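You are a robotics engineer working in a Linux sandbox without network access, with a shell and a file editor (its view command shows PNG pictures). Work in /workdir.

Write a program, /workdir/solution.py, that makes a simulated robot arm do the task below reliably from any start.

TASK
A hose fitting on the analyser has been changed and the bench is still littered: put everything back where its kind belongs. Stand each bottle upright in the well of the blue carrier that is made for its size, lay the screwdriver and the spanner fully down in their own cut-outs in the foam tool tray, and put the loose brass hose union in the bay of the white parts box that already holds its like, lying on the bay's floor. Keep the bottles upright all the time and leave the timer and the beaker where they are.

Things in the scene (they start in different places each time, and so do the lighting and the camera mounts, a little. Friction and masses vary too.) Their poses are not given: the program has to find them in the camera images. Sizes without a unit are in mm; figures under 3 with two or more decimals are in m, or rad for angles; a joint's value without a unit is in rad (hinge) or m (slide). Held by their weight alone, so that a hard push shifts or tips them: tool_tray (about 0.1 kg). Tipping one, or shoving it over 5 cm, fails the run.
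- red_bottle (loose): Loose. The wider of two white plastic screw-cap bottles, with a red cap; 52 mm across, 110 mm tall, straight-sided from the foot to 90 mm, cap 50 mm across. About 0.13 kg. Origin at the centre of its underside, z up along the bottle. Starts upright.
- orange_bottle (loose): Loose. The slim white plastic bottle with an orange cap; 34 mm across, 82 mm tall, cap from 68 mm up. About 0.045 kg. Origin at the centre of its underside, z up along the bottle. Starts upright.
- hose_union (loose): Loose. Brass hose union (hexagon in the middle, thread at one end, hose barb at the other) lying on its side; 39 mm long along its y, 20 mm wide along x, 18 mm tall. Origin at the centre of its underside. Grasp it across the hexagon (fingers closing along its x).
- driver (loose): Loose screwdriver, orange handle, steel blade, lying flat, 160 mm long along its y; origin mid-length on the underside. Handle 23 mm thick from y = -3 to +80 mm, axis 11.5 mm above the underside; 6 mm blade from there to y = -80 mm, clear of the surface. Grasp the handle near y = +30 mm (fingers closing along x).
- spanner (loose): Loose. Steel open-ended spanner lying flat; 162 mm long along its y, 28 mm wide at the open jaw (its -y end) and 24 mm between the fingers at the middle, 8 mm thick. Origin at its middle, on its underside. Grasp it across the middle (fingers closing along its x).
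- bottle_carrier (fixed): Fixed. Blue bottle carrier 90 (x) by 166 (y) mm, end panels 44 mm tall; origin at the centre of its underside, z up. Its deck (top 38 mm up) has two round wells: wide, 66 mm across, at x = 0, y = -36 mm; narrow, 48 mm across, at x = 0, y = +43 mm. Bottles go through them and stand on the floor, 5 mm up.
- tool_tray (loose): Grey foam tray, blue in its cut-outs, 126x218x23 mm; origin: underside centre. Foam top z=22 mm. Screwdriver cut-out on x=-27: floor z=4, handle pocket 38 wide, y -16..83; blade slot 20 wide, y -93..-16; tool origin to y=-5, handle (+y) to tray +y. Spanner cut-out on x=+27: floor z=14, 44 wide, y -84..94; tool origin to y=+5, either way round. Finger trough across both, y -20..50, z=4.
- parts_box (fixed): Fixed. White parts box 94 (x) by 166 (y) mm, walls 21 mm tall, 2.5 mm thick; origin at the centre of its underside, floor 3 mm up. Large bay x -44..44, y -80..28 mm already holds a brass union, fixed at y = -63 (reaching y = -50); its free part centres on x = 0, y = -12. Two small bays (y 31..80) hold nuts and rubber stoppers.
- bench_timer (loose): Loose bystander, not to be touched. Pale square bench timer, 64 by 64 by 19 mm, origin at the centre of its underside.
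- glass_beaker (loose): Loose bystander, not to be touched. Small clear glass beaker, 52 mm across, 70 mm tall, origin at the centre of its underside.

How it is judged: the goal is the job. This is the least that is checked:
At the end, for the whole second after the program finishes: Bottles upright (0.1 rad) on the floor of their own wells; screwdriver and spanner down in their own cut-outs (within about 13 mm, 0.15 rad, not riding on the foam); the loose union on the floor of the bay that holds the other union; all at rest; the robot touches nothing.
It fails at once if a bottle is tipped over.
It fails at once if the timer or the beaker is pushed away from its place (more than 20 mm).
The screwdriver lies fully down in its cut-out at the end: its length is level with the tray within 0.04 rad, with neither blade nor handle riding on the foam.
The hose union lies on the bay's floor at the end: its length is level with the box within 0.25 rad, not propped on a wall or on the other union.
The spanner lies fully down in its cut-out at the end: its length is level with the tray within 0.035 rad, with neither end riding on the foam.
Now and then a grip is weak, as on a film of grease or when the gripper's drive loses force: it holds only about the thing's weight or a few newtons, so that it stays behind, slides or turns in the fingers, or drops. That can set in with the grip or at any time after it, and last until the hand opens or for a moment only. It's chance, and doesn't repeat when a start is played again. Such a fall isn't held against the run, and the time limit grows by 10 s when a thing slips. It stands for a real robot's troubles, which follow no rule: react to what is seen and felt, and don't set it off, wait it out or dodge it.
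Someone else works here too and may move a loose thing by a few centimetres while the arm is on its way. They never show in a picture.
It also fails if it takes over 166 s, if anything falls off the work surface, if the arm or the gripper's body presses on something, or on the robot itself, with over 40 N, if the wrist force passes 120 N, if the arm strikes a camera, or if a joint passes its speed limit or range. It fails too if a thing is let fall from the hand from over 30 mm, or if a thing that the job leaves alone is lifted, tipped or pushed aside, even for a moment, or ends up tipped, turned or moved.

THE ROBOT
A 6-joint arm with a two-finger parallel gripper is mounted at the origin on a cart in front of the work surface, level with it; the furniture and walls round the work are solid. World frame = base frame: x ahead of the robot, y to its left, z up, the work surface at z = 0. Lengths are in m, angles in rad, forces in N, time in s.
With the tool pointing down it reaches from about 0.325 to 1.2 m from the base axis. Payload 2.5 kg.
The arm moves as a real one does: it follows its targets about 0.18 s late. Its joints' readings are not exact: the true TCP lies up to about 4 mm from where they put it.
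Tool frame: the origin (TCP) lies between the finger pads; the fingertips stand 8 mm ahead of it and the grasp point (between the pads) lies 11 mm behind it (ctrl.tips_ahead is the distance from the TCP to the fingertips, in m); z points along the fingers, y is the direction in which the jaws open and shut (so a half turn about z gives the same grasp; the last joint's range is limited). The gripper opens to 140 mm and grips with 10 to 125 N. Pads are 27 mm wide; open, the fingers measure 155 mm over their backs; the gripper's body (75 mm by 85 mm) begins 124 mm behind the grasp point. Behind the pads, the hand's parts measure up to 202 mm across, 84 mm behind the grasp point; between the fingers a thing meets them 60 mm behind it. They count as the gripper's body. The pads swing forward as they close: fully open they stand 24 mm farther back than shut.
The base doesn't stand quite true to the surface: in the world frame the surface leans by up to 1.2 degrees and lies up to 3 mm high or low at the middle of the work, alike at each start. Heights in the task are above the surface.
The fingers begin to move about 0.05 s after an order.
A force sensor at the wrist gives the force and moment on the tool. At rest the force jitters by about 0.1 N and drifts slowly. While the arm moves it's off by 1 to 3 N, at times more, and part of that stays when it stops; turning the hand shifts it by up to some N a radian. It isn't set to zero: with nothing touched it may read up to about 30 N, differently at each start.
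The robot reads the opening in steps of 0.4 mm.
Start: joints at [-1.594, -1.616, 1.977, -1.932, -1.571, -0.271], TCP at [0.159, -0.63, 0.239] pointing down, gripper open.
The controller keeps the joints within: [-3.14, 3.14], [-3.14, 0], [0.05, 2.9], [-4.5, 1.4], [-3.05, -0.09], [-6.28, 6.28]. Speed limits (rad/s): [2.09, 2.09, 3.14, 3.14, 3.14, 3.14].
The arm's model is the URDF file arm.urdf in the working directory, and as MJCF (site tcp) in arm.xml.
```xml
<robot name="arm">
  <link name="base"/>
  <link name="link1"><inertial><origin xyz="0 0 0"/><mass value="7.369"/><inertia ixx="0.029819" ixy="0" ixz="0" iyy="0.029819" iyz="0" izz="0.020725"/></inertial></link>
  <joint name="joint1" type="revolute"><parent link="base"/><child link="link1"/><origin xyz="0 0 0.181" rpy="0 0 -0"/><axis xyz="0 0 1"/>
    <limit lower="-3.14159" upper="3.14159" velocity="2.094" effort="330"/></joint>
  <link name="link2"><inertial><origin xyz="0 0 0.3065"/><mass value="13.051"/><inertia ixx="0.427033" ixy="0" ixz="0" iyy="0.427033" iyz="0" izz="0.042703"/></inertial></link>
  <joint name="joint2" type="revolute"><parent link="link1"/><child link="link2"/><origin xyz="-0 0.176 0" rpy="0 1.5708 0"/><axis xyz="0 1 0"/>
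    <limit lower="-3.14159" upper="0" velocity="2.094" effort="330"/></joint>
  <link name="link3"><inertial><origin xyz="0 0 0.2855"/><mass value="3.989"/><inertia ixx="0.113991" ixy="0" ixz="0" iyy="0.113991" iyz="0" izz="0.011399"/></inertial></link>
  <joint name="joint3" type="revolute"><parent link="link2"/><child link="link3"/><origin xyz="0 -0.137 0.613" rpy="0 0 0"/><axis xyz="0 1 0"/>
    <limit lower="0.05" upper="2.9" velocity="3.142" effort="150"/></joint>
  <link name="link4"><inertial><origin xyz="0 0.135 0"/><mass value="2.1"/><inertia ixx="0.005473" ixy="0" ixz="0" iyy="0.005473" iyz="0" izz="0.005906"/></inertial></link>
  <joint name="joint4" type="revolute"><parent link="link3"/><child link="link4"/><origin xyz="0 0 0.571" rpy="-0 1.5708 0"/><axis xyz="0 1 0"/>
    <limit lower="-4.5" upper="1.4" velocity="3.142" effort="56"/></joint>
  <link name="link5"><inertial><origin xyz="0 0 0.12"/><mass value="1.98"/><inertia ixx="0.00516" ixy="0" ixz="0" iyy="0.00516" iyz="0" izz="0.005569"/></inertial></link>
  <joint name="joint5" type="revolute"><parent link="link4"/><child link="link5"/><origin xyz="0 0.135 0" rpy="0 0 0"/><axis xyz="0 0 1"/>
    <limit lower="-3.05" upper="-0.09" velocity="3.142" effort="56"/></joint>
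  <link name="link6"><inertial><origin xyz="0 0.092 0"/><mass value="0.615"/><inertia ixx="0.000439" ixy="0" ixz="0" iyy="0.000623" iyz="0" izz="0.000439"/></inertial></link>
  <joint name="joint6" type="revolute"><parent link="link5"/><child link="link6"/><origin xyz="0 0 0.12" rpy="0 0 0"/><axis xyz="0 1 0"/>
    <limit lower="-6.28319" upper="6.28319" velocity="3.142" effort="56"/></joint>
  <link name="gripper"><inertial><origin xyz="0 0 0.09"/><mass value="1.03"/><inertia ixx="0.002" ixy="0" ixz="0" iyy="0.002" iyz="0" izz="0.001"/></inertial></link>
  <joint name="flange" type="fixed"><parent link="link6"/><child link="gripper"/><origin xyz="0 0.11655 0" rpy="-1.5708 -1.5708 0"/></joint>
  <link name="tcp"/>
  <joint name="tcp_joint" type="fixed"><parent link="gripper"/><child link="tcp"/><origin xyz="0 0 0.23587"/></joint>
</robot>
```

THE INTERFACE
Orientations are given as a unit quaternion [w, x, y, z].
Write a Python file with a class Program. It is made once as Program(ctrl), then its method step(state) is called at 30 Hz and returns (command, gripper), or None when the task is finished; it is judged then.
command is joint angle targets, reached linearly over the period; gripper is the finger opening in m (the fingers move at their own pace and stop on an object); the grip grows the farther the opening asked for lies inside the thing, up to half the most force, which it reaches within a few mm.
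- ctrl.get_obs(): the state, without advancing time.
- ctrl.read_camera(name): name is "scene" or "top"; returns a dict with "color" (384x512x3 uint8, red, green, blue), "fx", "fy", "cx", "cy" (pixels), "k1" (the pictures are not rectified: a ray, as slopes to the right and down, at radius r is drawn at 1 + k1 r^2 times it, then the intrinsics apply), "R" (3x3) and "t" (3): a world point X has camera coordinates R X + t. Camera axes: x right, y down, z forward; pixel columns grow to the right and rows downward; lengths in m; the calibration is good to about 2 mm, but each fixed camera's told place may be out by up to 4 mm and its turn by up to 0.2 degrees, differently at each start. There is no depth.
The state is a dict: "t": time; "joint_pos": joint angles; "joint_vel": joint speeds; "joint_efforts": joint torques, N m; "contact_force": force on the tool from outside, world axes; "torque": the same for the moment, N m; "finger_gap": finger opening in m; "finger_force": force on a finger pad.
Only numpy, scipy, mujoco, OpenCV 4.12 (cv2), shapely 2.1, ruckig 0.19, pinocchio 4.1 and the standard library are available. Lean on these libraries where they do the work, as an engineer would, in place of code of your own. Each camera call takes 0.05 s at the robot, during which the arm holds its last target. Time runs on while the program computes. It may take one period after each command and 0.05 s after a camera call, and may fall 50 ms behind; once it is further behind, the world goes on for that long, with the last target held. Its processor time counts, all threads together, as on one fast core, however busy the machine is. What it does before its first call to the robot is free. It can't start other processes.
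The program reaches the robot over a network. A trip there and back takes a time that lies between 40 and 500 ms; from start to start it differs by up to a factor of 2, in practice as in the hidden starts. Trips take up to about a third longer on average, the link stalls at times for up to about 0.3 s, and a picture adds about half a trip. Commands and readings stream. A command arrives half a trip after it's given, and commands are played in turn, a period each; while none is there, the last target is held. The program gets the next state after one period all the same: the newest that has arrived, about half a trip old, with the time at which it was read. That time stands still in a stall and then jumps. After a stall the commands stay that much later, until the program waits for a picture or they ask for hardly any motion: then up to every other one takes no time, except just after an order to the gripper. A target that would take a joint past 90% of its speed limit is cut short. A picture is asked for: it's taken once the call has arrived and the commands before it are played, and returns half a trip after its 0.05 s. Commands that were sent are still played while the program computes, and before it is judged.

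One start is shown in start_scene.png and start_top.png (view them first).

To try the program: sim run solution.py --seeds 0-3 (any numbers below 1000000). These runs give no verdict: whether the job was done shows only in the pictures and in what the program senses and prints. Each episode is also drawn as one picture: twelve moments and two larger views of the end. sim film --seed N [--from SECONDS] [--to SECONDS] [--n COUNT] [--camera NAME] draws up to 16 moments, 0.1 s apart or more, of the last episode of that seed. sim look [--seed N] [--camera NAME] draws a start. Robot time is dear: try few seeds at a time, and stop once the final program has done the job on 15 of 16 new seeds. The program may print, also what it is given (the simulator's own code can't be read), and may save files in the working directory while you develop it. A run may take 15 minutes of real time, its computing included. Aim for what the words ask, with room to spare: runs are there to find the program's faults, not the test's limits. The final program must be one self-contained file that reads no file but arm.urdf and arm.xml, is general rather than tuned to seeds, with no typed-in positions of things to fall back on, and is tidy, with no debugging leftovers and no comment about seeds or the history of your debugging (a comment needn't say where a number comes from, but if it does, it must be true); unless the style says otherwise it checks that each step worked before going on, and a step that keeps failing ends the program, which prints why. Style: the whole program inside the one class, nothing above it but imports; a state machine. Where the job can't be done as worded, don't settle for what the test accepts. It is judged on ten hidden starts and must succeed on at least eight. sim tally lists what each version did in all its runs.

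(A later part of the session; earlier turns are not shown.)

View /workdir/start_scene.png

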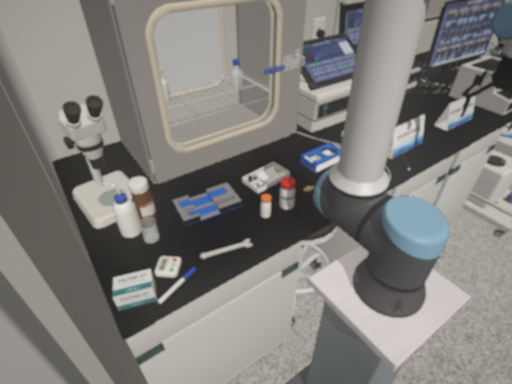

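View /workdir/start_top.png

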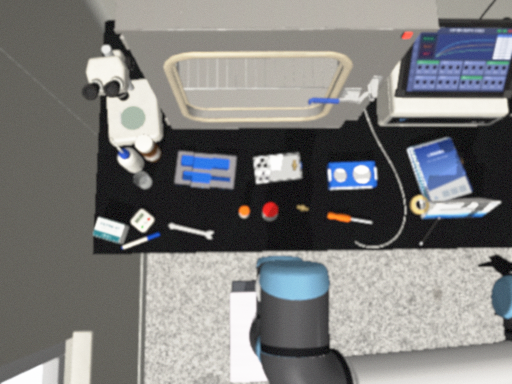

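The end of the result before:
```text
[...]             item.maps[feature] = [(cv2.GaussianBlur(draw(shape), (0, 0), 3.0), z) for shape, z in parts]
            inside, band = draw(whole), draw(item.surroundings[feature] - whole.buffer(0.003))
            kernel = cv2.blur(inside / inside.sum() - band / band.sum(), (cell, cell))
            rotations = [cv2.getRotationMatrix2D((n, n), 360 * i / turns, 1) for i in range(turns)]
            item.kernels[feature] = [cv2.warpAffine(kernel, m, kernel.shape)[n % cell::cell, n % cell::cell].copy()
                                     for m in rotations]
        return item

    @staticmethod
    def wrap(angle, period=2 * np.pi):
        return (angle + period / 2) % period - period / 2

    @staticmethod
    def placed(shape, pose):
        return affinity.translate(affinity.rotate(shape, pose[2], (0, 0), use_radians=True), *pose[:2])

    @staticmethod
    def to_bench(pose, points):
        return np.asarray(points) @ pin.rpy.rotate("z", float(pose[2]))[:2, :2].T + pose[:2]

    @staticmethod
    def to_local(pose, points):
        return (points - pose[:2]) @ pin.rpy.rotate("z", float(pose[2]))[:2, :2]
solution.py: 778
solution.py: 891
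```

```bash
cd /workdir && wc -l solution.py && sed -n 1,470p solution.py
```

```bash
cd /workdir && sed -n 471,930p solution.py
```

```text
924 solution.py
from collections import Counter
from types import SimpleNamespace

import cv2
import numpy as np
import pinocchio as pin
import ruckig
import shapely
from scipy.ndimage import map_coordinates
from scipy.optimize import least_squares
from shapely import affinity


class Program:
    """Puts two bottles, a hose union, a spanner and a screwdriver back where they belong.

    A state machine. Each state is a generator that yields once per control period and returns
    the next state. The round for one thing is

        choose -> approach -> grasp -> carry -> lower -> release -> verify -> choose

    A step that goes wrong raises Setback, which leads to `recover` and a fresh look.

    Positions are in the bench frame (z = 0 on the work surface) as the top camera sees it.
    A thing's pose is (x, y, yaw). The hand's pose is (x, y, z, yaw, tilt) of the shut fingertips:
    at yaw 0 the jaws close along x, and tilt leans the wrist toward -y, out of the camera's way.
    """

    class Setback(Exception):
        """A step did not work."""

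    PERIOD = 1 / 30
    LAST_INSPECTION = 158.0                 # later than this there is no time for a closing look
    MAX_SETBACKS = 8                        # for each thing

    BENCH_SLOPE = (0.0018, -0.015)          # dz/dx and dz/dy in the base frame, measured by touch
    WORK_AREA = (0.28, -0.47, 0.73, 0.45)   # x0, y0, x1, y1 of the part of the bench that is searched
    REST_AREA = (0.37, -0.30, 0.50, 0.30)   # where a thing may be put down, away from the bystanders
    LITTER_HEIGHT = 0.02                    # assumed for whatever else is seen lying on the bench
    CELL = 0.003                            # grid of the coarse search
    WRIST_CAP_HEIGHT = 0.405                # of the arm's sky-blue wrist cap over the fingertips
    WRIST_X_MAX = 0.63                      # keeps the wrist clear of the cabinet's door lever
    PARK = (0.44, -0.46, 0.20, 0.0, 0.25)   # leaves the work area in view
    SAFE_Z = 0.17                           # fingertips above everything in the work area

    BUMP_FORCE = 15.0
    TOUCH_FORCE = 2.5
    LEVELLING_FORCE = 12.0                  # presses a tool flat that has turned in the fingers
    EARLY_LIMIT = 0.022                     # a thing that touches down higher than this is not let go
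    MAX_SLIDE = 0.04                        # how much lower a thing may hang after a weak grip
    EASE_OFF = 0.0005                       # rise after a touch
    FIRM_GRIP = 35.0                        # a sound grip is about 60 N

    def __init__(self, ctrl):
        cv2.setNumThreads(1)
        self.ctrl = ctrl
        self.arm = pin.buildModelFromUrdf("arm.urdf")
        self.arm_data = self.arm.createData()
        self.tcp = self.arm.getFrameId("tcp")
        self.bench = pin.rpy.rpyToMatrix(self.BENCH_SLOPE[1], -self.BENCH_SLOPE[0], 0.0)
        self.build_models()

        self.arm_turn = self.bench.T        # these three take the arm's base frame to the bench frame
        self.arm_scale = np.ones(3)
        self.arm_shift = np.zeros(3)
        self.height_known = False
        self.backdrop = None                # the bench without the things, once surveyed
        self.setbacks = Counter()
        self.thing = None                   # the thing being dealt with
        self.held_width = 0.0               # its width between the fingers
        self.grip = None                    # how it sits in the hand, while it is held

        self.obs = ctrl.get_obs()
        self.joints = np.array(self.obs["joint_pos"])
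        self.opening = self.obs["finger_gap"]
        self.hand = self.hand_pose(self.joints)
        self.task = self.survey()

    def step(self, state):
        self.obs = state
        while self.task is not None:
            try:
                next(self.task)
                return self.joints, self.opening
            except StopIteration as finished:
                self.task = finished.value() if finished.value else None
            except self.Setback as setback:
                self.task = self.recover(setback)
        return None

    def report(self, text):
        print(f"{self.obs['t']:6.1f} s  {text}")

    # ------------------------------------------------------------------ states

    def survey(self):
        """Find everything while the arm is still off to the side."""
        yield
        view = self.look()
        for item in self.containers + self.things:
            pose = self.find(view, item)
            if pose is None:
                raise self.Setback(f"cannot find the {item.name}")
            item.pose = item.first_pose = pose
        self.remember_backdrop(view)
        return self.calibrate

    def calibrate(self):
        """Match the arm's frame to the camera's on the wrist cap, seen at both ends of the work."""
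        places = np.array([item.pose[:2] for item in self.containers + self.things])
        stations = [np.array([places[:, 0].mean(), y]) for y in np.quantile(places[:, 1], (0.1, 0.9))]
        seen = []
        for station in stations:
            yield from self.move(self.at_height(max(self.hand[2], self.SAFE_Z)), [*station, self.SAFE_Z, 0, 0])
            yield from self.settle()
            self.wrist_cap.pose = np.array([*station, 0.0])
            pose = self.find(self.look(mask_arm=False), self.wrist_cap, self.SAFE_Z + self.WRIST_CAP_HEIGHT, 0.02)
            if pose is None:
                raise self.Setback("cannot see the wrist cap")
            seen.append(pose[:2])
        factor, shift = np.polyfit(np.dot(stations, (1, 1j)), np.dot(seen, (1, 1j)), 1)
        self.arm_turn = pin.rpy.rotate("z", float(np.angle(factor))) @ self.bench.T
        self.arm_scale = np.array([abs(factor), abs(factor), 1.0])
        self.arm_shift[:2] = shift.real, shift.imag
        self.hand = self.hand_pose(self.joints)
        self.report(f"camera-to-arm offsets {np.round(np.subtract(seen, stations) * 1e3, 1).tolist()} mm")
        return self.choose

    def choose(self):
        """Take up the next thing: graspable, tall and near ones first, which keeps the routes free."""
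        yield
        waiting = [thing for thing in self.things if not thing.done]
        if not waiting:
            return self.inspect if self.obs["t"] < self.LAST_INSPECTION else None
        self.thing = min(waiting, key=lambda thing: (
            self.containers.index(thing.container), -thing.base, not self.plan_hold(thing).possible,
            np.linalg.norm(thing.pose[:2] - self.home(thing)[:2])))
        return self.approach if self.setbacks[self.subject()] < self.MAX_SETBACKS else self.give_up

    def approach(self):
        """Go close to the thing and find it again, since it may have been moved meanwhile."""
        thing = self.thing
        self.opening = thing.opening
        for _ in range(3):
            expected = thing.pose
            view = yield from self.peek(thing.pose, thing.reach)
            self.locate(view, thing, within=0.08)
            shift = np.linalg.norm(thing.pose[:2] - expected[:2])
            if shift < 0.01:
                return self.grasp
            self.report(f"the {thing.name} has moved by {shift * 1e3:.0f} mm")
        raise self.Setback("it keeps moving")

    def grasp(self):
        thing = self.thing
        hold = self.plan_hold(thing)
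        if thing.upright and not hold.possible:
            raise self.Setback("there is no room for the fingers")
        on_tray = self.placed(self.tray.outline, self.tray.pose).contains(shapely.Point(hold.position))
        if not (thing.upright or on_tray) and (not hold.possible or thing.missed and hold.clutter > 0):
            return self.drag
        self.opening, self.held_width, thing.missed = hold.opening, hold.width, True
        above = max(thing.base + thing.height + 0.012, self.hand[2] - 0.02,
                    self.clear_height(shapely.Point(hold.position), hold.yaw, skip=thing))
        over = [*hold.position, above, hold.yaw, 0]
        if thing.upright:
            floor = thing.base
            yield from self.move(over, [*hold.position, floor + thing.tips_z, hold.yaw, 0], speed=0.2)
        else:
            floor = max(hold.ground, thing.base - 0.02)
            yield from self.reach_floor(over, floor, hold.clutter)
            yield from self.move(self.raised(thing.tips_z + self.finger_shortfall(self.opening)), bump=np.inf)
        yield from self.settle()
        gap = yield from self.close_on(hold.width)
        thing.missed = thing.seated = False
        if self.obs["finger_force"] < self.FIRM_GRIP:
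            self.count_setback(f"the grip is only {self.obs['finger_force']:.0f} N")
            return self.release
        self.grip = SimpleNamespace(gap=gap, at=hold.at, yaw=hold.yaw - thing.pose[2], taken_at=hold.position,
                                    tips_z=self.hand[2] - floor, slack=max(thing.base - floor, 0), trusted=True)
        fits_trough = thing.container is not self.tray or hold.at == thing.holds[0][0]
        return self.carry if fits_trough else self.put_back

    def drag(self):
        """Pull a thing that lies too close to something into the open, with the fingertips on top of it."""
        thing = self.thing
        thing.missed, self.opening = False, 0.0
        self.count_setback("it lies too close to something, pulling it clear")
        outline = self.placed(thing.outline, thing.pose)
        others = shapely.union_all([shape for shape, top in self.relief(thing)
                                    if top > 0.005 or not shape.contains(outline)])
        pulls = [length * np.array([np.cos(angle), np.sin(angle)])
                 for length in (0.02, 0.04) for angle in np.arange(0, 2 * np.pi, np.pi / 8)]
        pull = max(pulls, key=lambda p: affinity.translate(outline, *p).distance(others))
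        position = self.to_bench(thing.pose, thing.holds[0][0]) + 0.002 * pull / np.linalg.norm(pull)
        yield from self.travel(position, self.wrap(thing.pose[2], np.pi))
        yield from self.settle()
        if (yield from self.feel_down(0.003, lead=0.0015, force=4.0)):
            yield from self.settle()
            yield from self.feel_down(0.003, force=4.0)
            yield from self.move(self.raised(-self.EASE_OFF - 0.0003), bump=np.inf)
            yield from self.move(self.hand + [*pull, 0, 0, 0], speed=0.05, bump=50.0)
        yield from self.move(self.raised(0.03), bump=np.inf)
        return self.verify

    def carry(self):
        """Take the thing over its place. The tray is loose, so it is looked at again from in front."""
        thing, lift = self.thing, 0.0
        if thing.container is self.tray:
            position, yaw = self.hand_over(self.home(thing))
            yield from self.travel(np.array([max(self.tray.pose[0] - 0.18, self.REST_AREA[0]), position[1]]), yaw)
            yield from self.settle(0.004)
            if not self.track_tray(self.look()):
                raise self.Setback("cannot see the tool tray")
            lift = 0.02   # clears the tray even if the tool has turned in the fingers as far as the bench let it
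        yield from self.travel(*self.hand_over(self.home(thing)), extra=lift)
        return self.lower

    def lower(self):
        """Lower the thing until it is felt to rest on the floor of its place."""
        thing = self.thing
        early = yield from self.set_down(thing.floor, thing.container.height)
        if early > self.EARLY_LIMIT:
            self.count_setback(f"it touched down {early * 1e3:.0f} mm too high")
            self.grip.tips_z += early
            self.grip.slack += early
            return self.put_back
        thing.pose, thing.base, thing.seated = self.held_pose(self.hand[:2]), thing.floor, True
        return self.release

    def put_back(self):
        """Put a badly held thing down on the nearest free part of the bench, to grasp it anew."""
        thing, spot = self.thing, self.free_spot()
        if np.linalg.norm(spot - self.hand[:2]) > 0.002:
            if not self.grip.trusted and self.obs["finger_force"] > self.FIRM_GRIP:
                yield from self.move(self.raised(self.MAX_SLIDE), speed=0.15, bump=np.inf)
                yield from self.settle(0.004)
            yield from self.travel(spot, self.hand[3])
        early = yield from self.set_down(0.0, 0.005, self.TOUCH_FORCE if thing.upright else self.LEVELLING_FORCE)
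        thing.pose, thing.base = self.held_pose(spot), max(early, 0.0)
        return self.release

    def release(self):
        yield from self.let_go()
        return self.verify

    def verify(self):
        """Look at the result from close by. The hand's shadow can mislead, so doubts go to `inspect`."""
        thing = self.thing
        view = yield from self.peek(thing.pose, thing.reach)
        self.locate(view, thing, within=0.08)
        if thing.done:
            self.report(f"the {thing.name} is in place, {self.describe_fit(thing)}")
        elif thing.seated:
            raise self.Setback(f"it does not seem to be in place, {self.describe_fit(thing)}")
        return self.choose

    def inspect(self):
        """Move out of the picture and check on everything."""
        yield from self.move(self.at_height(max(self.hand[2], self.SAFE_Z)), self.PARK)
        yield from self.settle()
        view = self.look()
        if not self.track_tray(view):
            raise self.Setback("cannot see the tool tray")
        for thing in self.things:
            self.locate(view, thing)
        if all(thing.done for thing in self.things):
            self.report("finished: " + "; ".join(f"{t.name} {self.describe_fit(t)}" for t in self.things))
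            return None
        return self.choose

    def recover(self, setback):
        """Get free of whatever went wrong, then look again."""
        self.count_setback(setback)
        if self.setbacks[self.subject()] >= self.MAX_SETBACKS:
            return self.give_up
        if self.grip is not None:
            home = self.hand_over(self.home(self.thing))[0]
            nearly_there = np.linalg.norm(home - self.hand[:2]) < np.linalg.norm(self.free_spot() - self.hand[:2])
            first_trouble, self.grip.trusted = self.grip.trusted, False
            weak = self.obs["finger_force"] < self.FIRM_GRIP
            return self.carry if self.thing.upright and nearly_there and first_trouble and weak else self.put_back
        yield from self.pause(0.4)
        if self.thing is None:
            return self.survey if self.backdrop is None else self.calibrate
        return self.back_off

    def back_off(self):
        yield from self.let_go()
        return self.inspect

    def give_up(self):
        yield
        self.report(f"giving up on the {self.subject()} after {self.MAX_SETBACKS} setbacks, listed above")

    def subject(self):
        return self.thing.name if self.thing else "start-up"

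    def count_setback(self, reason):
        self.setbacks[self.subject()] += 1
        self.report(f"{self.subject()}: {reason}")

    # ------------------------------------------------------------------ handling

    def reach_floor(self, over, floor, clutter):
        """Bring the open fingertips down to `floor`, or to what they touch first below `clutter`.

        Touching the bare bench also tells the true height of the hand.
        """
        shortfall = self.finger_shortfall(self.opening)
        margin = 0.002 if self.height_known else 0.006
        start = max(floor, clutter) - shortfall + margin
        yield from self.move(over, [*over[:2], start, *over[3:]], speed=0.2)
        yield from self.settle()
        if clutter > floor and (yield from self.feel_down(floor - shortfall + margin, lead=0.0015, force=4.0)):
            return
        touched = yield from self.feel_down(floor - shortfall - (0.007 if floor == 0 else 0))
        if floor == 0 and not touched:
            raise self.Setback("the fingertips did not meet the bench")
        if floor == 0 and clutter == 0:
            self.arm_shift[2] -= self.hand[2] + shortfall - self.EASE_OFF
            self.hand[2] = self.EASE_OFF - shortfall
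            self.height_known = True

    def close_on(self, width):
        """Close the fingers, check that they stop on something that wide, and return the gap."""
        shut = max(width - 0.012, 0.0)
        while self.opening > shut:
            speed = 0.2 if self.opening > width + 0.025 else 0.06
            self.opening = max(self.opening - speed * self.PERIOD, shut)
            yield
        readings = {}
        for _ in range(60):
            yield
            readings[self.obs["t"]] = self.obs["finger_gap"]
            if len(readings) >= 4 and np.ptp(list(readings.values())[-4:]) < 0.0005:
                break
        gap = self.obs["finger_gap"]
        if not -0.008 < gap - width < 0.004:
            raise self.Setback(f"the fingers closed to {gap * 1e3:.0f} mm")
        return gap

    def watch_grip(self):
        """Break off, going no lower, if the held thing is gone or a grip that was sound weakens."""
        if self.grip is None:
            return
        if self.obs["finger_gap"] < self.grip.gap - 0.005:
            self.grip, trouble = None, "it slipped from the fingers"
        elif self.grip.trusted and self.obs["finger_force"] < self.FIRM_GRIP:
            trouble = "the grip has weakened"
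        else:
            return
        self.aim(self.at_height(max(self.hand[2], self.hand_pose(self.obs["joint_pos"])[2])))
        raise self.Setback(trouble)

    def set_down(self, floor, rim, force=TOUCH_FORCE):
        """Lower the held thing onto `floor`, by feel from `rim`; return how much too soon it touched."""
        rest, above_rim = floor + self.grip.tips_z, rim + 0.005 + self.grip.tips_z
        if self.grip.trusted and self.hand[2] > above_rim + 0.015:
            yield from self.move(self.at_height(above_rim), speed=0.15)
        self.grip.trusted = False
        yield from self.settle(0.001)
        lowest_rest = rest - self.grip.slack
        lead, slow_from = (0.004, lowest_rest) if self.thing.upright else (0.0025, rest)
        touched = yield from self.feel_down(slow_from + 0.002, lead, force + 2)
        if not touched:
            yield from self.feel_down(lowest_rest - 0.004)
        return self.hand[2] - rest

    def let_go(self):
        """Open just enough to free the thing and rise straight off it."""
        thing, self.grip = self.thing, None
        self.opening = max(self.opening, self.held_width + thing.release_by)
        for _ in range(45):
            yield
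            if self.obs["finger_gap"] > self.opening - 0.002:
                break
        else:
            raise self.Setback("the fingers do not open")
        clear = max(self.hand[2], thing.base + thing.height + 0.025)
        yield from self.move(self.at_height(clear), speed=0.15, bump=np.inf)

    def peek(self, pose, reach):
        """Lean the hand aside, close to a spot, so that the top camera sees it; return the view."""
        sight_line = np.arctan2(pose[1] - self.eye[1], self.eye[2])
        tilt = np.clip(0.5 + sight_line, 0.2, 0.65)
        spot = np.array([min(pose[0], self.WRIST_X_MAX - 0.04), pose[1] - reach - 0.025])
        yield from self.travel(spot, 0.0, tilt)
        yield from self.settle(0.002)
        return self.look()

    # ------------------------------------------------------------------ planning

    def home(self, thing):
        return np.array([*self.to_bench(thing.container.pose, thing.home_at), thing.container.pose[2]])

    def hand_over(self, pose):
        """Position and yaw of the hand that bring the held thing to `pose`."""
        if self.thing.container is not self.tray:
            return pose[:2], self.wrap(pose[2], np.pi)
        return self.to_bench(pose, self.grip.at), self.wrap(pose[2] + self.grip.yaw, self.thing.symmetry)

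    def held_pose(self, position):
        """Pose of the held thing if the hand, turned as it is, were at `position`."""
        yaw = self.hand[3] - self.grip.yaw
        return np.array([*self.to_bench([*position, yaw], -np.array(self.grip.at)), yaw])

    def hand_outline(self, gap, pose):
        """Outlines of the fingers and of the knuckles, each with its height over the fingertips."""
        return [(self.placed(shapely.box(-gap / 2 - wider, -half, gap / 2 + wider, half), pose), z)
                for wider, half, z in ((0.01, 0.0135, 0.0), (0.04, 0.02, 0.06))]

    def hazards(self, skip):
        """Outline and top of every item. A bottle still to be fetched may have been moved unseen."""
        return [(self.placed(item.outline, item.pose).buffer(0.035 if item.upright and not item.seated else 0.0),
                 item.base + item.height) for item in self.containers + self.things if item is not skip]

    def container_relief(self):
        """Outline and top of the containers' floors and walls."""
        return [(self.placed(shape, c.pose), top) for c in self.containers for shape, top in c.relief]

    def relief(self, skip):
        """Outline and top of all that the fingers can land on."""
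        things = [(self.placed(t.outline, t.pose), t.base + t.height) for t in self.things if t is not skip]
        return self.container_relief() + things + [(self.litter, self.LITTER_HEIGHT)]

    def plan_hold(self, thing):
        """The way of grasping that lets the fingers go lowest; the first listed if it makes no difference.

        ground: the highest thing under the fingers; clutter: the highest that they might yet touch.
        """
        relief, plans = self.relief(thing), []

        def highest(outline, margin):
            return max([0.0] + [top - z for shape, z in outline for other, top in relief
                                if shape.distance(other) < margin])

        needed = thing.base + (thing.tips_z - 0.003 if thing.upright else 0.35 * thing.height)
        for at, turn, width in thing.holds:
            position = self.to_bench(thing.pose, at)
            yaw = self.wrap((thing.container if thing.upright else thing).pose[2] + turn, np.pi)
            for opening in (max(thing.opening, width + 0.02), width + thing.release_by):
                outline = self.hand_outline(opening, [*position, yaw])
                ground = highest(outline, 0.002)
                clutter = max(highest(outline, 0.01), thing.base + thing.height if thing.base else 0.0)
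                plans.append(SimpleNamespace(at=at, position=position, yaw=yaw, width=width, opening=opening,
                                             ground=ground, clutter=clutter, possible=ground <= needed))
        return min(plans, key=lambda plan: max(plan.ground, needed if thing.upright else 0.0))

    def free_spot(self):
        """The nearest position of the hand at which the held thing can be put down."""
        here = self.hand[:2].copy()
        if not self.grip.trusted and np.linalg.norm(self.grip.taken_at - here) < 0.01:
            return here
        taken = shapely.union_all([shape for shape, _ in self.hazards(self.thing)])
        fingers = self.hand_outline(self.thing.opening, (0, 0, self.hand[3]))[0][0]
        needed = self.placed(self.thing.outline, self.held_pose((0, 0))) | fingers
        x0, y0, x1, y1 = self.REST_AREA
        spots = [np.clip(here, (x0, y0), (x1, y1)), *np.mgrid[x0:x1:0.01, y0:y1:0.01].reshape(2, -1).T]
        spots.sort(key=lambda spot: np.linalg.norm(spot - here))
        return next((s for s in spots if affinity.translate(needed, *s).distance(taken) > 0.012), self.grip.taken_at)

    def clear_height(self, path, yaw, tilt=0.0, skip=None):
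        """Fingertip height at which the hand and what it holds clear everything along `path`."""
        gap = self.grip.gap if self.grip else max(self.opening, self.obs["finger_gap"])
        fingers, (knuckles, z) = self.hand_outline(gap, (0, 0, yaw))
        lean = 0.11 * np.sin(tilt)
        parts = [fingers, (knuckles.buffer(0.01) | affinity.translate(knuckles, 0, -lean), z - lean / 2)]
        if self.grip:
            skip = self.thing
```

```text
            load = affinity.translate(skip.outline, *-np.array(self.grip.at))
            parts.append((self.placed(load, [0, 0, yaw - self.grip.yaw]), -self.grip.tips_z))
        points = shapely.get_coordinates(path)
        height = 0.03 - min(z for _, z in parts)
        for shape, z in parts:
            copies = [affinity.translate(shape, *point) for point in points]
            swept = shapely.union_all([(a | b).convex_hull for a, b in zip(copies, copies[1:] or copies)])
            height = max([height] + [top + 0.018 - z for other, top in self.hazards(skip)
                                     if swept.distance(other) < 0.015])
        return height

    def travel(self, goal, yaw, tilt=0.0, extra=0.0):
        """Move to over `goal`. A held thing goes by a low route, over the bare bench where it can."""
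        start = self.hand[:2]
        routes = [[start, goal]]
        if self.grip and abs(goal[1] - start[1]) > 0.1:
            routes += [[start, (x, start[1]), (x, goal[1]), goal] for x in np.arange(0.36, 0.51, 0.02)]
            routes += [[start, (start[0], goal[1]), goal], [start, (goal[0], start[1]), goal]]
        others = shapely.union_all([shape for shape, _ in self.hazards(self.thing)]).buffer(0.035)

        def height(path):
            yaws = np.linspace(self.hand[3], yaw, 2 + int(abs(yaw - self.hand[3]) / 0.5))
            return max(self.clear_height(path, a, max(tilt, self.hand[4])) for a in yaws)

        def cost(path):
            return path.length + 4 * height(path) + 3 * path.intersection(others).length

        path = min((shapely.LineString(route).simplify(0.008) for route in routes), key=cost)
        z, final = height(path) + extra, self.clear_height(shapely.Point(goal), yaw, tilt) + extra
        if self.grip and not self.grip.trusted:
            z = final = max(z, self.hand[2])
        points = shapely.get_coordinates(path)
        shares = np.r_[0, np.cumsum(np.linalg.norm(np.diff(points, axis=0), axis=1) + 1e-9)]
        turn = np.array([yaw, tilt]) - self.hand[3:]
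        waypoints = [[*point, z, *self.hand[3:] + turn * share / shares[-1]] for point, share in zip(points, shares)]
        if self.hand[2] > z:
            waypoints = waypoints[1:]
        waypoints.append([*goal, final, yaw, tilt])
        yield from self.move(*waypoints, speed=self.thing.carry_speed if self.grip else 0.45)

    # ------------------------------------------------------------------ motion

    def raised(self, by):
        return self.at_height(self.hand[2] + by)

    def at_height(self, z):
        return [*self.hand[:2], z, *self.hand[3:]]

    def tick(self):
        yield
        self.watch_grip()

    def pause(self, seconds):
        for _ in range(round(seconds / self.PERIOD)):
            yield from self.tick()

    def settle(self, tolerance=0.0003):
        """Wait until the arm has caught up with its target."""
        for _ in range(60):
            if np.abs(self.obs["joint_pos"] - self.joints).max() < tolerance * 2:
                return
            yield from self.tick()
        raise self.Setback("the arm does not reach its target")

    def move(self, *waypoints, speed=0.45, bump=BUMP_FORCE):
        """Follow straight legs, each begun just before the last one ends; stop at a bump."""
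        request = ruckig.InputParameter(5)
        request.synchronization = ruckig.Synchronization.Phase
        request.max_velocity = [speed] * 3 + [1.5, 0.8]
        request.max_acceleration = [1.0] * 3 + [4.0, 2.5]
        request.max_jerk = [8.0] * 3 + [30.0, 20.0]
        origin, legs, end = self.hand.copy(), [], 0.0
        for delta in np.diff([origin, *waypoints], axis=0):
            if np.abs(delta).max() > 1e-5:
                request.target_position = delta
                leg = ruckig.Trajectory(5)
                ruckig.Ruckig(5).calculate(request, leg)
                begin = max(end - min(0.25, leg.duration), 0.0)
                legs.append((begin, leg))
                end = begin + leg.duration
        unloaded = np.array(self.obs["contact_force"])
        for t in np.arange(self.PERIOD, end + self.PERIOD, self.PERIOD):
            self.aim(origin + np.sum([leg.at_time(np.clip(t - t0, 0, leg.duration))[0] for t0, leg in legs], axis=0))
            yield from self.tick()
            force = np.linalg.norm(self.obs["contact_force"] - unloaded)
            if force > bump:
                self.aim(self.hand_pose(self.obs["joint_pos"], self.hand[3]) + [0, 0, 0.002, 0, 0])
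                raise self.Setback(f"bumped into something with {force:.0f} N")

    def feel_down(self, lowest, lead=0.0008, force=TOUCH_FORCE):
        """Creep down until something is touched or `lowest` is reached; return whether it touched.

        The target never leads the measured height by more than `lead`, which bounds the force
        however late the readings are.
        """
        unloaded = self.obs["contact_force"][2]
        last_z, last_moved = np.inf, self.obs["t"]
        while True:
            yield from self.tick()
            z = self.hand_pose(self.obs["joint_pos"])[2]
            if z < last_z - 0.0003:
                last_z, last_moved = z, self.obs["t"]
            if self.obs["contact_force"][2] - unloaded > force or self.obs["t"] - last_moved > 1.2:
                self.aim(self.at_height(z + self.EASE_OFF))
                return True
            if z < lowest + lead / 4:
                return False
            self.aim(self.at_height(max(self.hand[2] - 5 * lead * self.PERIOD, z - lead, lowest)))

    def aim(self, hand):
        """Set the joint targets for a pose of the hand."""
        self.hand = np.array(hand, float)
        lean = -max(hand[0] - self.WRIST_X_MAX, 0.0) / 0.3
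        down = np.array([[0.0, -1, 0], [-1, 0, 0], [0, 0, -1]])
        rotation = self.arm_turn.T @ pin.exp3(np.array([hand[4], lean, 0])) @ pin.rpy.rotate("z", hand[3]) @ down
        tips = self.arm_turn.T @ ((self.hand[:3] - self.arm_shift) / self.arm_scale)
        position = tips - self.ctrl.tips_ahead * rotation[:, 2]
        goal, joints = pin.SE3(rotation, position), self.joints.copy()
        for _ in range(10):
            error = pin.log(self.tcp_frame(joints).actInv(goal)).vector
            if np.linalg.norm(error) < 1e-6:
                break
            joints += np.linalg.solve(pin.computeFrameJacobian(self.arm, self.arm_data, joints, self.tcp), error)
        if np.any(joints < self.arm.lowerPositionLimit) or np.any(joints > self.arm.upperPositionLimit):
            raise self.Setback("out of the arm's reach")
        self.joints = joints

    def tcp_frame(self, joints):
        pin.framesForwardKinematics(self.arm, self.arm_data, np.asarray(joints))
        return self.arm_data.oMf[self.tcp].copy()

    def arm_point(self, frame, point):
        """A point given in one of the arm's frames, in the bench frame."""
        return self.arm_scale * (self.arm_turn @ frame.act(np.array(point, float))) + self.arm_shift

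    def hand_pose(self, joints, near_yaw=0.0):
        frame = self.tcp_frame(joints)
        tips = self.arm_point(frame, (0, 0, self.ctrl.tips_ahead))
        axes = self.arm_turn @ frame.rotation
        tilt = np.arctan2(axes[1, 2], -axes[2, 2])
        jaws = pin.rpy.rotate("x", -tilt) @ -axes[:, 1]
        return np.array([*tips, near_yaw + self.wrap(np.arctan2(jaws[1], jaws[0]) - near_yaw), tilt])

    @staticmethod
    def finger_shortfall(gap):
        """How far the fingertips stand back at an opening: they swing on 100 mm links."""
        return np.sqrt(0.1 ** 2 - 0.005 ** 2) - np.sqrt(0.1 ** 2 - (gap / 2 - 0.005) ** 2)

    # ------------------------------------------------------------------ seeing

    def look(self, mask_arm=True):
        """Take a top picture; return its colour features and the pixels that nothing hides."""
        camera = self.ctrl.read_camera("top")
        if self.backdrop is None:
            self.learn_camera(camera)
        colour = camera["color"].astype(np.float32) / 255
        hue, saturation, _ = cv2.split(cv2.cvtColor(colour, cv2.COLOR_RGB2HSV))
        r, g, b = cv2.split(colour ** 2.2)

        def ramp(value, zero, one):
            return np.clip((value - zero) / (one - zero), 0, 1)

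        def around(mask):
            return cv2.dilate(cv2.erode(mask.astype(np.uint8), np.ones((2, 2))), np.ones((7, 7)))

        white = np.minimum(np.minimum(r, g), b)
        warm = ramp(r - 1.24 * g + 0.24 * b, 0.02, 0.4)   # nil on grey and on the containers' blue
        vivid = (warm > 0.3) & (saturation > 0.7)
        features = dict(
            red=warm * around(vivid & ((hue < 8) | (hue > 345))),
            orange=warm * around(vivid & (hue > 14) & (hue < 44)),
            brass=ramp(g - b, 0.03, 0.2) * ramp(hue, 30, 36) * ramp(saturation, 0.1, 0.2)
            * ramp(saturation, 0.75, 0.65),
            blue=ramp(b - r, 0.03, 0.25) * ramp(hue, 200, 208),
            sky=ramp(g - r, 0.06, 0.3) * ramp(hue, 212, 206),
            solid=ramp(np.maximum(r, b), 0.04, 0.10),
            pale=ramp(white, 0.04, 0.35))
        clear = ~self.arm_mask() if mask_arm else np.ones(hue.shape, bool)
        return SimpleNamespace(features=features, white=white, clear=clear)

    def learn_camera(self, camera):
        self.camera_turn = np.asarray(camera["R"]) @ self.bench
        self.eye = -self.camera_turn.T @ camera["t"]
        self.lens = np.array([[camera["fx"], 0, camera["cx"]], [0, camera["fy"], camera["cy"]], [0, 0, 1]])
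        self.k1 = camera["k1"]
        rows, columns = camera["color"].shape[:2]
        pixels = np.mgrid[:columns, :rows].T.reshape(-1, 1, 2).astype(float)
        rays = cv2.undistortPoints(pixels, self.lens, np.array([self.k1, 0, 0, 0]))[:, 0]
        rays = np.c_[rays, np.ones(len(rays))] @ self.camera_turn
        self.slopes = (rays[:, :2] / rays[:, 2:]).reshape(rows, columns, 2)

    def project(self, points):
        seen = (points - self.eye) @ self.camera_turn.T
        rays = seen[..., :2] / seen[..., 2:]
        return rays * (1 + self.k1 * np.sum(rays ** 2, -1, keepdims=True)) * np.diag(self.lens)[:2] + self.lens[:2, 2]

    def ground(self, z, pixels=Ellipsis):
        """Where the rays of `pixels` meet the plane at height z."""
        return self.eye[:2] + self.slopes[pixels] * (z - self.eye[2])

    def silhouette(self, shape, low, high):
        """Mask of the pixels covered by a convex upright prism."""
        outline = shapely.get_coordinates(shape)
        pixels = self.project(np.vstack([np.c_[outline, np.full(len(outline), z)] for z in (low, high)]))
        mask = np.zeros(self.slopes.shape[:2], np.uint8)
        return cv2.fillConvexPoly(mask, cv2.convexHull(np.round(pixels).astype(np.int32)), 1) > 0

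    def arm_mask(self):
        """Pixels hidden by the arm, drawn as capsules, and by what it holds."""
        tcp = self.tcp_frame(self.joints)
        link, half = self.arm_data.oMi, self.obs["finger_gap"] / 2
        capsules = [(link[2], (0, 0, 0), (0, 0, 0.613), 0.075), (link[3], (0, 0, 0), (0, 0, 0.571), 0.055),
                    (link[4], (0, -0.02, 0), (0, 0.135, 0), 0.055), (link[5], (0, 0, -0.02), (0, 0, 0.12), 0.055),
                    (tcp, (0, 0, -0.37), (0, 0, -0.24), 0.052), (tcp, (0, 0, -0.24), (0, 0, -0.13), 0.044)]
        for side in (-1, 1):
            capsules += [(tcp, (0, side * (half + 0.004), -0.005), (0, side * (half + 0.01), -0.06), 0.015),
                         (tcp, (0, side * (half + 0.015), -0.07), (0, side * 0.045, -0.14), 0.022)]
        if self.grip:
            capsules.append((tcp, (-0.11, 0, 0), (0.11, 0, 0), 0.018))
        mask = np.zeros(self.slopes.shape[:2], np.uint8)
        for frame, a, b, radius in capsules:
            ends = np.array([self.arm_point(frame, a), self.arm_point(frame, b)])
            width = 2 * radius * self.lens[0, 0] / np.min((ends - self.eye) @ self.camera_turn[2])
            cv2.line(mask, *np.round(self.project(ends)).astype(int).tolist(), 1, round(width))
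        return mask > 0

    def remember_backdrop(self, view):
        """Keep the picture without the things, to tell steel from what is under it, and note the litter."""
        self.backdrop = view.white.copy()
        self.bench_shade = np.median(view.white[self.silhouette(shapely.box(*self.REST_AREA), 0, 0)])
        for thing in self.things:
            self.backdrop[self.cover(thing)] = self.bench_shade
        litter = (self.backdrop > self.bench_shade + 0.15) & self.silhouette(shapely.box(*self.WORK_AREA), 0, 0)
        for container in self.containers:
            litter &= ~self.cover(container)
        self.litter = shapely.union_all(shapely.buffer(shapely.points(self.ground(0.005, litter)), 0.003, quad_segs=2))

    def cover(self, item):
        return self.silhouette(self.placed(item.outline, item.pose).buffer(0.008), item.base, item.base + item.height)

    def current_backdrop(self):
        """The backdrop with the tray redrawn where it now stands."""
        tray, backdrop = self.tray, self.backdrop.copy()
        at_first = self.placed(tray.outline, tray.first_pose).buffer(0.008)
        backdrop[self.silhouette(at_first, 0, tray.height)] = self.bench_shade
        pixels = self.cover(tray)
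        before = self.to_bench(tray.first_pose, self.to_local(tray.pose, self.ground(0.015, pixels)))
        source = self.project(np.c_[before, np.full(len(before), 0.015)])
        backdrop[pixels] = map_coordinates(self.backdrop, source.T[::-1], order=1)
        return backdrop

    def layer(self, view, item, feature):
        """The picture of one feature for finding an item, and the pixels of it that may be used."""
        if feature == "steel":
            if self.backdrop is None:
                return view.features["pale"], view.clear
            backdrop = self.current_backdrop()
            paler = view.white - 1.1 * backdrop
            return np.clip((paler - 0.02) / 0.12, 0, 1), view.clear & (backdrop < 0.7)
        clear = view.clear
        if feature == "brass" and item is not self.box:
            clear = clear & ~self.silhouette(self.placed(self.fixed_union.buffer(0.005), self.box.pose), 0.005, 0.018)
        if feature == "blue" and self.backdrop is not None:
            for thing in self.things:
                clear = clear & ~self.cover(thing)
        return view.features[feature], clear

    def find(self, view, item, base=0.0, within=None, max_turn=np.pi):
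        """The item's pose, searched for `within` of its last one or everywhere; None if not seen."""
        layers = {feature: self.layer(view, item, feature) for feature in item.patches}
        area, yaws = self.WORK_AREA, self.wrap(2 * np.pi * np.arange(item.turns) / item.turns)
        turns = np.arange(item.turns)
        if within:
            area = shapely.Point(item.pose[:2]).buffer(within + item.reach + 0.02).bounds
            turns = turns[np.abs(self.wrap(yaws - item.pose[2])) <= max_turn]
        x, y = np.mgrid[area[0]:area[2]:self.CELL, area[1]:area[3]:self.CELL]
        scores = 0
        for feature, (picture, clear) in layers.items():
            pixels = self.project(np.dstack([x, y, np.full_like(x, base + item.patches[feature][0][1])]))
            plan = cv2.remap(picture * clear, pixels.astype(np.float32), None, cv2.INTER_LINEAR)
            scores = scores + np.array([cv2.filter2D(plan, -1, item.kernels[feature][turn],
                                                     borderType=cv2.BORDER_CONSTANT) for turn in turns])
        if within:
            scores[:, np.hypot(x - item.pose[0], y - item.pose[1]) > within] = -np.inf
        best, row, column = np.unravel_index(scores.argmax(), scores.shape)
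        return self.refine(layers, item, np.array([x[row, column], y[row, column], yaws[turns[best]]]), base)

    def refine(self, layers, item, pose, base):
        """Fit the item's blurred patches to the pixels around `pose`; None if they match poorly.

        Besides the pose, the fit has the features' strength and, for each, how far it blooms.
        """
        column, row = self.project(np.array([*pose[:2], base])).astype(int)
        window = np.s_[max(row - 55, 0):row + 55, max(column - 55, 0):column + 55]
        values, samples, wanted = [], [], 0
        for feature, (picture, clear) in layers.items():
            points = self.ground(base + item.patches[feature][0][1], window)
            near = shapely.contains_xy(self.placed(item.surroundings[feature], pose), *points.transpose(2, 0, 1))
            used = near & clear[window]
            wanted += near.sum()
            values.append(picture[window][used])
            samples.append([(blurred, self.ground(base + z, window)[used]) for blurred, z in item.maps[feature]])
        values = np.concatenate(values)
        if len(values) <= 0.5 * wanted or values.std() < 0.05:
            return None

        def misfit(p):
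            drawn = [bloom * sum(map_coordinates(blurred, (self.to_local(p, points) * 1e3 + len(blurred) // 2).T, order=1)
                                 for blurred, points in patches) for bloom, patches in zip(p[4:], samples)]
            return values - p[3] * np.minimum(np.concatenate(drawn), 1)

        steps = np.array([3e-4, 3e-4, 4e-3, 0.01] + [0.05] * len(samples))

        def slopes(p):
            return np.array([misfit(p + step) - misfit(p - step) for step in np.diag(steps)]).T / (2 * steps)

        fit = least_squares(misfit, [*pose, 1.0] + [1.5] * len(samples), slopes, x_scale=steps, max_nfev=12, ftol=1e-3)
        explained = 1 - np.mean(fit.fun ** 2) / values.var()
        strong = np.percentile(values, 95) > 0.3
        stayed = np.linalg.norm(fit.x[:2] - pose[:2]) < 0.012
        return fit.x[:3] if explained > item.min_match and strong and stayed else None

    def track_tray(self, view):
        """Update the tray's pose if it has moved; return whether it could be seen."""
        pose = self.find(view, self.tray, within=0.06, max_turn=0.6)
        if pose is None:
            return False
        shift = np.linalg.norm(pose[:2] - self.tray.pose[:2])
        if shift > 0.002 or abs(self.wrap(pose[2] - self.tray.pose[2])) > 0.025:
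            self.report(f"the tool tray has moved by {shift * 1e3:.0f} mm")
            self.tray.pose = pose
        return True

    def locate(self, view, thing, within=None):
        """Update a thing's pose, the height it rests at, and whether it is in its place.

        The camera gives no depth, so the thing is taken to rest on the lowest level at which
        it would not stick in a container.
        """
        thing.done = False
        seen = self.find(view, thing, 0.0, within)
        if seen is None:
            raise self.Setback(f"cannot see the {thing.name}" + (" standing upright" if thing.upright else ""))
        depth = self.eye[2] - next(iter(thing.patches.values()))[0][1]
        relief = self.container_relief()
        for base in sorted({0.0, *(top for _, top in relief)}):
            pose = seen + [*(self.eye[:2] - seen[:2]) * base / depth, 0]
            core = self.placed(thing.outline.buffer(-0.0025), pose)
            if not any(top > base and shape.intersects(core) for shape, top in relief):
                break
        thing.pose, thing.base = pose, base
        in_room = self.placed(thing.room, thing.container.pose).contains(self.placed(thing.outline, pose))
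        thing.done = in_room and base == thing.floor and (thing.seated or not thing.upright)

    def describe_fit(self, thing):
        x, y = self.to_local(self.home(thing), thing.pose[:2]) * 1e3
        yaw = 0.0 if thing.upright else self.wrap(thing.pose[2] - thing.container.pose[2], thing.symmetry)
        return f"off by ({x:.1f}, {y:.1f}) mm, {yaw:.2f} rad"

    # ------------------------------------------------------------------ models

    def build_models(self):
        """Shapes from the task's dimensions. A patch is a flat shape of one colour at a height."""
        def rect(*corners):
            return shapely.box(*np.array(corners) / 1e3)

        def disc(x, y, diameter):
            return shapely.Point(x / 1e3, y / 1e3).buffer(diameter / 2e3, 8)

        handle, blade = rect(-11.5, -3, 11.5, 80), rect(-3, -80, 3, -3)
        spanner = rect(-6, -60, 6, 70) | disc(0, 71, 20) | (disc(0, -68, 28) - rect(-6, -90, 6, -70))
        union = rect(-6, -19.5, 6, 19.5) | rect(-10, -5, 10, 5)
        tray, trough = rect(-63, -109, 63, 109), rect(-63, -20, 63, 50)
        driver_cut, spanner_cut = rect(-46, -16, -8, 83) | rect(-37, -93, -17, -16), rect(5, -84, 49, 94)
        carrier, box = rect(-45, -83, 45, 83), rect(-47, -83, 47, 83)
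        wide_well, narrow_well = disc(0, -36, 66), disc(0, 43, 48)
        deck = carrier - wide_well - narrow_well - rect(-23, 77, 23, 83) - rect(-23, -83, 23, -77)
        self.fixed_union = self.placed(union, (0, -0.063, np.pi / 2))

        self.wrist_cap = self.model("wrist cap", disc(0, 0, 78), 0.0, 1, dict(sky=[(disc(0, 0, 78), 0.0)]))
        self.carrier = self.model("bottle carrier", carrier, 0.044, 36, dict(blue=[(deck, 0.038)]), relief=[
            (carrier, 0.005), (deck, 0.038), (carrier - rect(-45, -78, 45, 78), 0.044)])
        self.box = self.model(
            "parts box", box, 0.021, 36, dict(pale=[(box, 0.015)], brass=[(self.fixed_union, 0.012)]),
            relief=[(box, 0.003), (box - rect(-44, -80, 44, 28) | self.fixed_union, 0.021)])
        self.tray = self.model("tool tray", tray, 0.022, 48, dict(
            blue=[(driver_cut - trough, 0.013), (spanner_cut - trough, 0.018),
                  ((driver_cut | spanner_cut) & trough, 0.004)],
            solid=[(tray - trough, 0.022), (trough, 0.004)]), min_match=0.62, relief=[
            (tray, 0.004), (spanner_cut - trough, 0.014), (tray - trough - driver_cut - spanner_cut, 0.022)])
        self.containers = [self.carrier, self.box, self.tray]

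        # room: where the outline must be seen to lie; tips_z: fingertips over the underside when held;
        # holds: ways to grasp, best first, as (point, turn of the jaws, width between them).
        bottle = dict(upright=True, container=self.carrier, floor=0.005, symmetry=np.pi, release_by=0.03,
                      carry_speed=0.2, min_match=0.8)
        lying = dict(tips_z=0.001, opening=0.06, release_by=0.014, carry_speed=0.3)
        turns = (0, 0.4, -0.4, 0.8, -0.8, 1.2, -1.2, 1.57)
        self.things = [
            self.model("red bottle", disc(0, 0, 52), 0.110, 1, dict(red=[(disc(0, 0, 50), 0.102)]), **bottle,
                       home_at=(0, -0.036), room=wide_well.buffer(0.0025), opening=0.11, tips_z=0.05,
                       holds=[((0, 0), turn, 0.052) for turn in turns]),
            self.model("orange bottle", disc(0, 0, 34), 0.082, 1, dict(orange=[(disc(0, 0, 35), 0.076)]), **bottle,
                       home_at=(0, 0.043), room=narrow_well.buffer(0.0025), opening=0.095, tips_z=0.043,
                       holds=[((0, 0), turn, 0.034) for turn in turns]),
            self.model("hose union", union, 0.018, 24, dict(brass=[(union, 0.009)]), **lying, min_match=0.4,
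                       container=self.box, home_at=(0, -0.012), floor=0.003, room=rect(-42, -49, 42, 26),
                       symmetry=np.pi, holds=[((0, y), 0, 0.019) for y in (0, 0.008, -0.008)]
                       + [((x, 0), 1.57, 0.039) for x in (0, 0.007, -0.007)]),
            self.model("spanner", spanner.convex_hull, 0.008, 72, dict(steel=[(spanner, 0.006)]), **lying,
                       container=self.tray, home_at=(0.027, 0.005), floor=0.014, room=spanner_cut.buffer(-0.002),
                       symmetry=np.pi, holds=[((0, y), 0, 0.024) for y in (0, 0.02, -0.02, 0.04, -0.04)]),
            self.model("screwdriver", handle | blade, 0.023, 60,
                       dict(orange=[(handle, 0.0115)], steel=[(blade, 0.0115)]), **lying,
                       container=self.tray, home_at=(-0.027, -0.005), floor=0.004, room=driver_cut.buffer(-0.002),
                       symmetry=2 * np.pi, holds=[((0, y), 0, 0.023) for y in (0.03, 0.01, 0.05, 0.07)])]

    def model(self, name, outline, height, turns, patches, min_match=0.55, upright=False, **handling):
        """An item with its blurred maps (1 mm a cell) and its search kernels at `turns` yaws."""
        item = SimpleNamespace(name=name, outline=outline, height=height, patches=patches, min_match=min_match,
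                               upright=upright, reach=np.abs(outline.bounds).max(), pose=None, base=0.0, done=False, seated=False,
                               missed=False, turns=turns, maps={}, kernels={}, surroundings={}, **handling)
        n, cell = int(item.reach * 1200) + 15, round(self.CELL * 1e3)
        x, y = np.mgrid[-n:n + 1, -n:n + 1] / 1e3

        def draw(shape):
            return shapely.intersects_xy(shape.buffer(0), x, y).astype(np.float32)

        for feature, parts in patches.items():
            whole = shapely.union_all([shape for shape, _ in parts])
            item.surroundings[feature] = whole.buffer(0.012)
            item.maps[feature] = [(cv2.GaussianBlur(draw(shape), (0, 0), 3.0), z) for shape, z in parts]
            inside, band = draw(whole), draw(item.surroundings[feature] - whole.buffer(0.003))
            kernel = cv2.blur(inside / inside.sum() - band / band.sum(), (cell, cell))
            rotations = [cv2.getRotationMatrix2D((n, n), 360 * i / turns, 1) for i in range(turns)]
            item.kernels[feature] = [cv2.warpAffine(kernel, m, kernel.shape)[n % cell::cell, n % cell::cell].copy()
                                     for m in rotations]
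        return item

    @staticmethod
    def wrap(angle, period=2 * np.pi):
        return (angle + period / 2) % period - period / 2

    @staticmethod
    def placed(shape, pose):
        return affinity.translate(affinity.rotate(shape, pose[2], (0, 0), use_radians=True), *pose[:2])

    @staticmethod
    def to_bench(pose, points):
        return np.asarray(points) @ pin.rpy.rotate("z", float(pose[2]))[:2, :2].T + pose[:2]

    @staticmethod
    def to_local(pose, points):
        return (points - pose[:2]) @ pin.rpy.rotate("z", float(pose[2]))[:2, :2]
```

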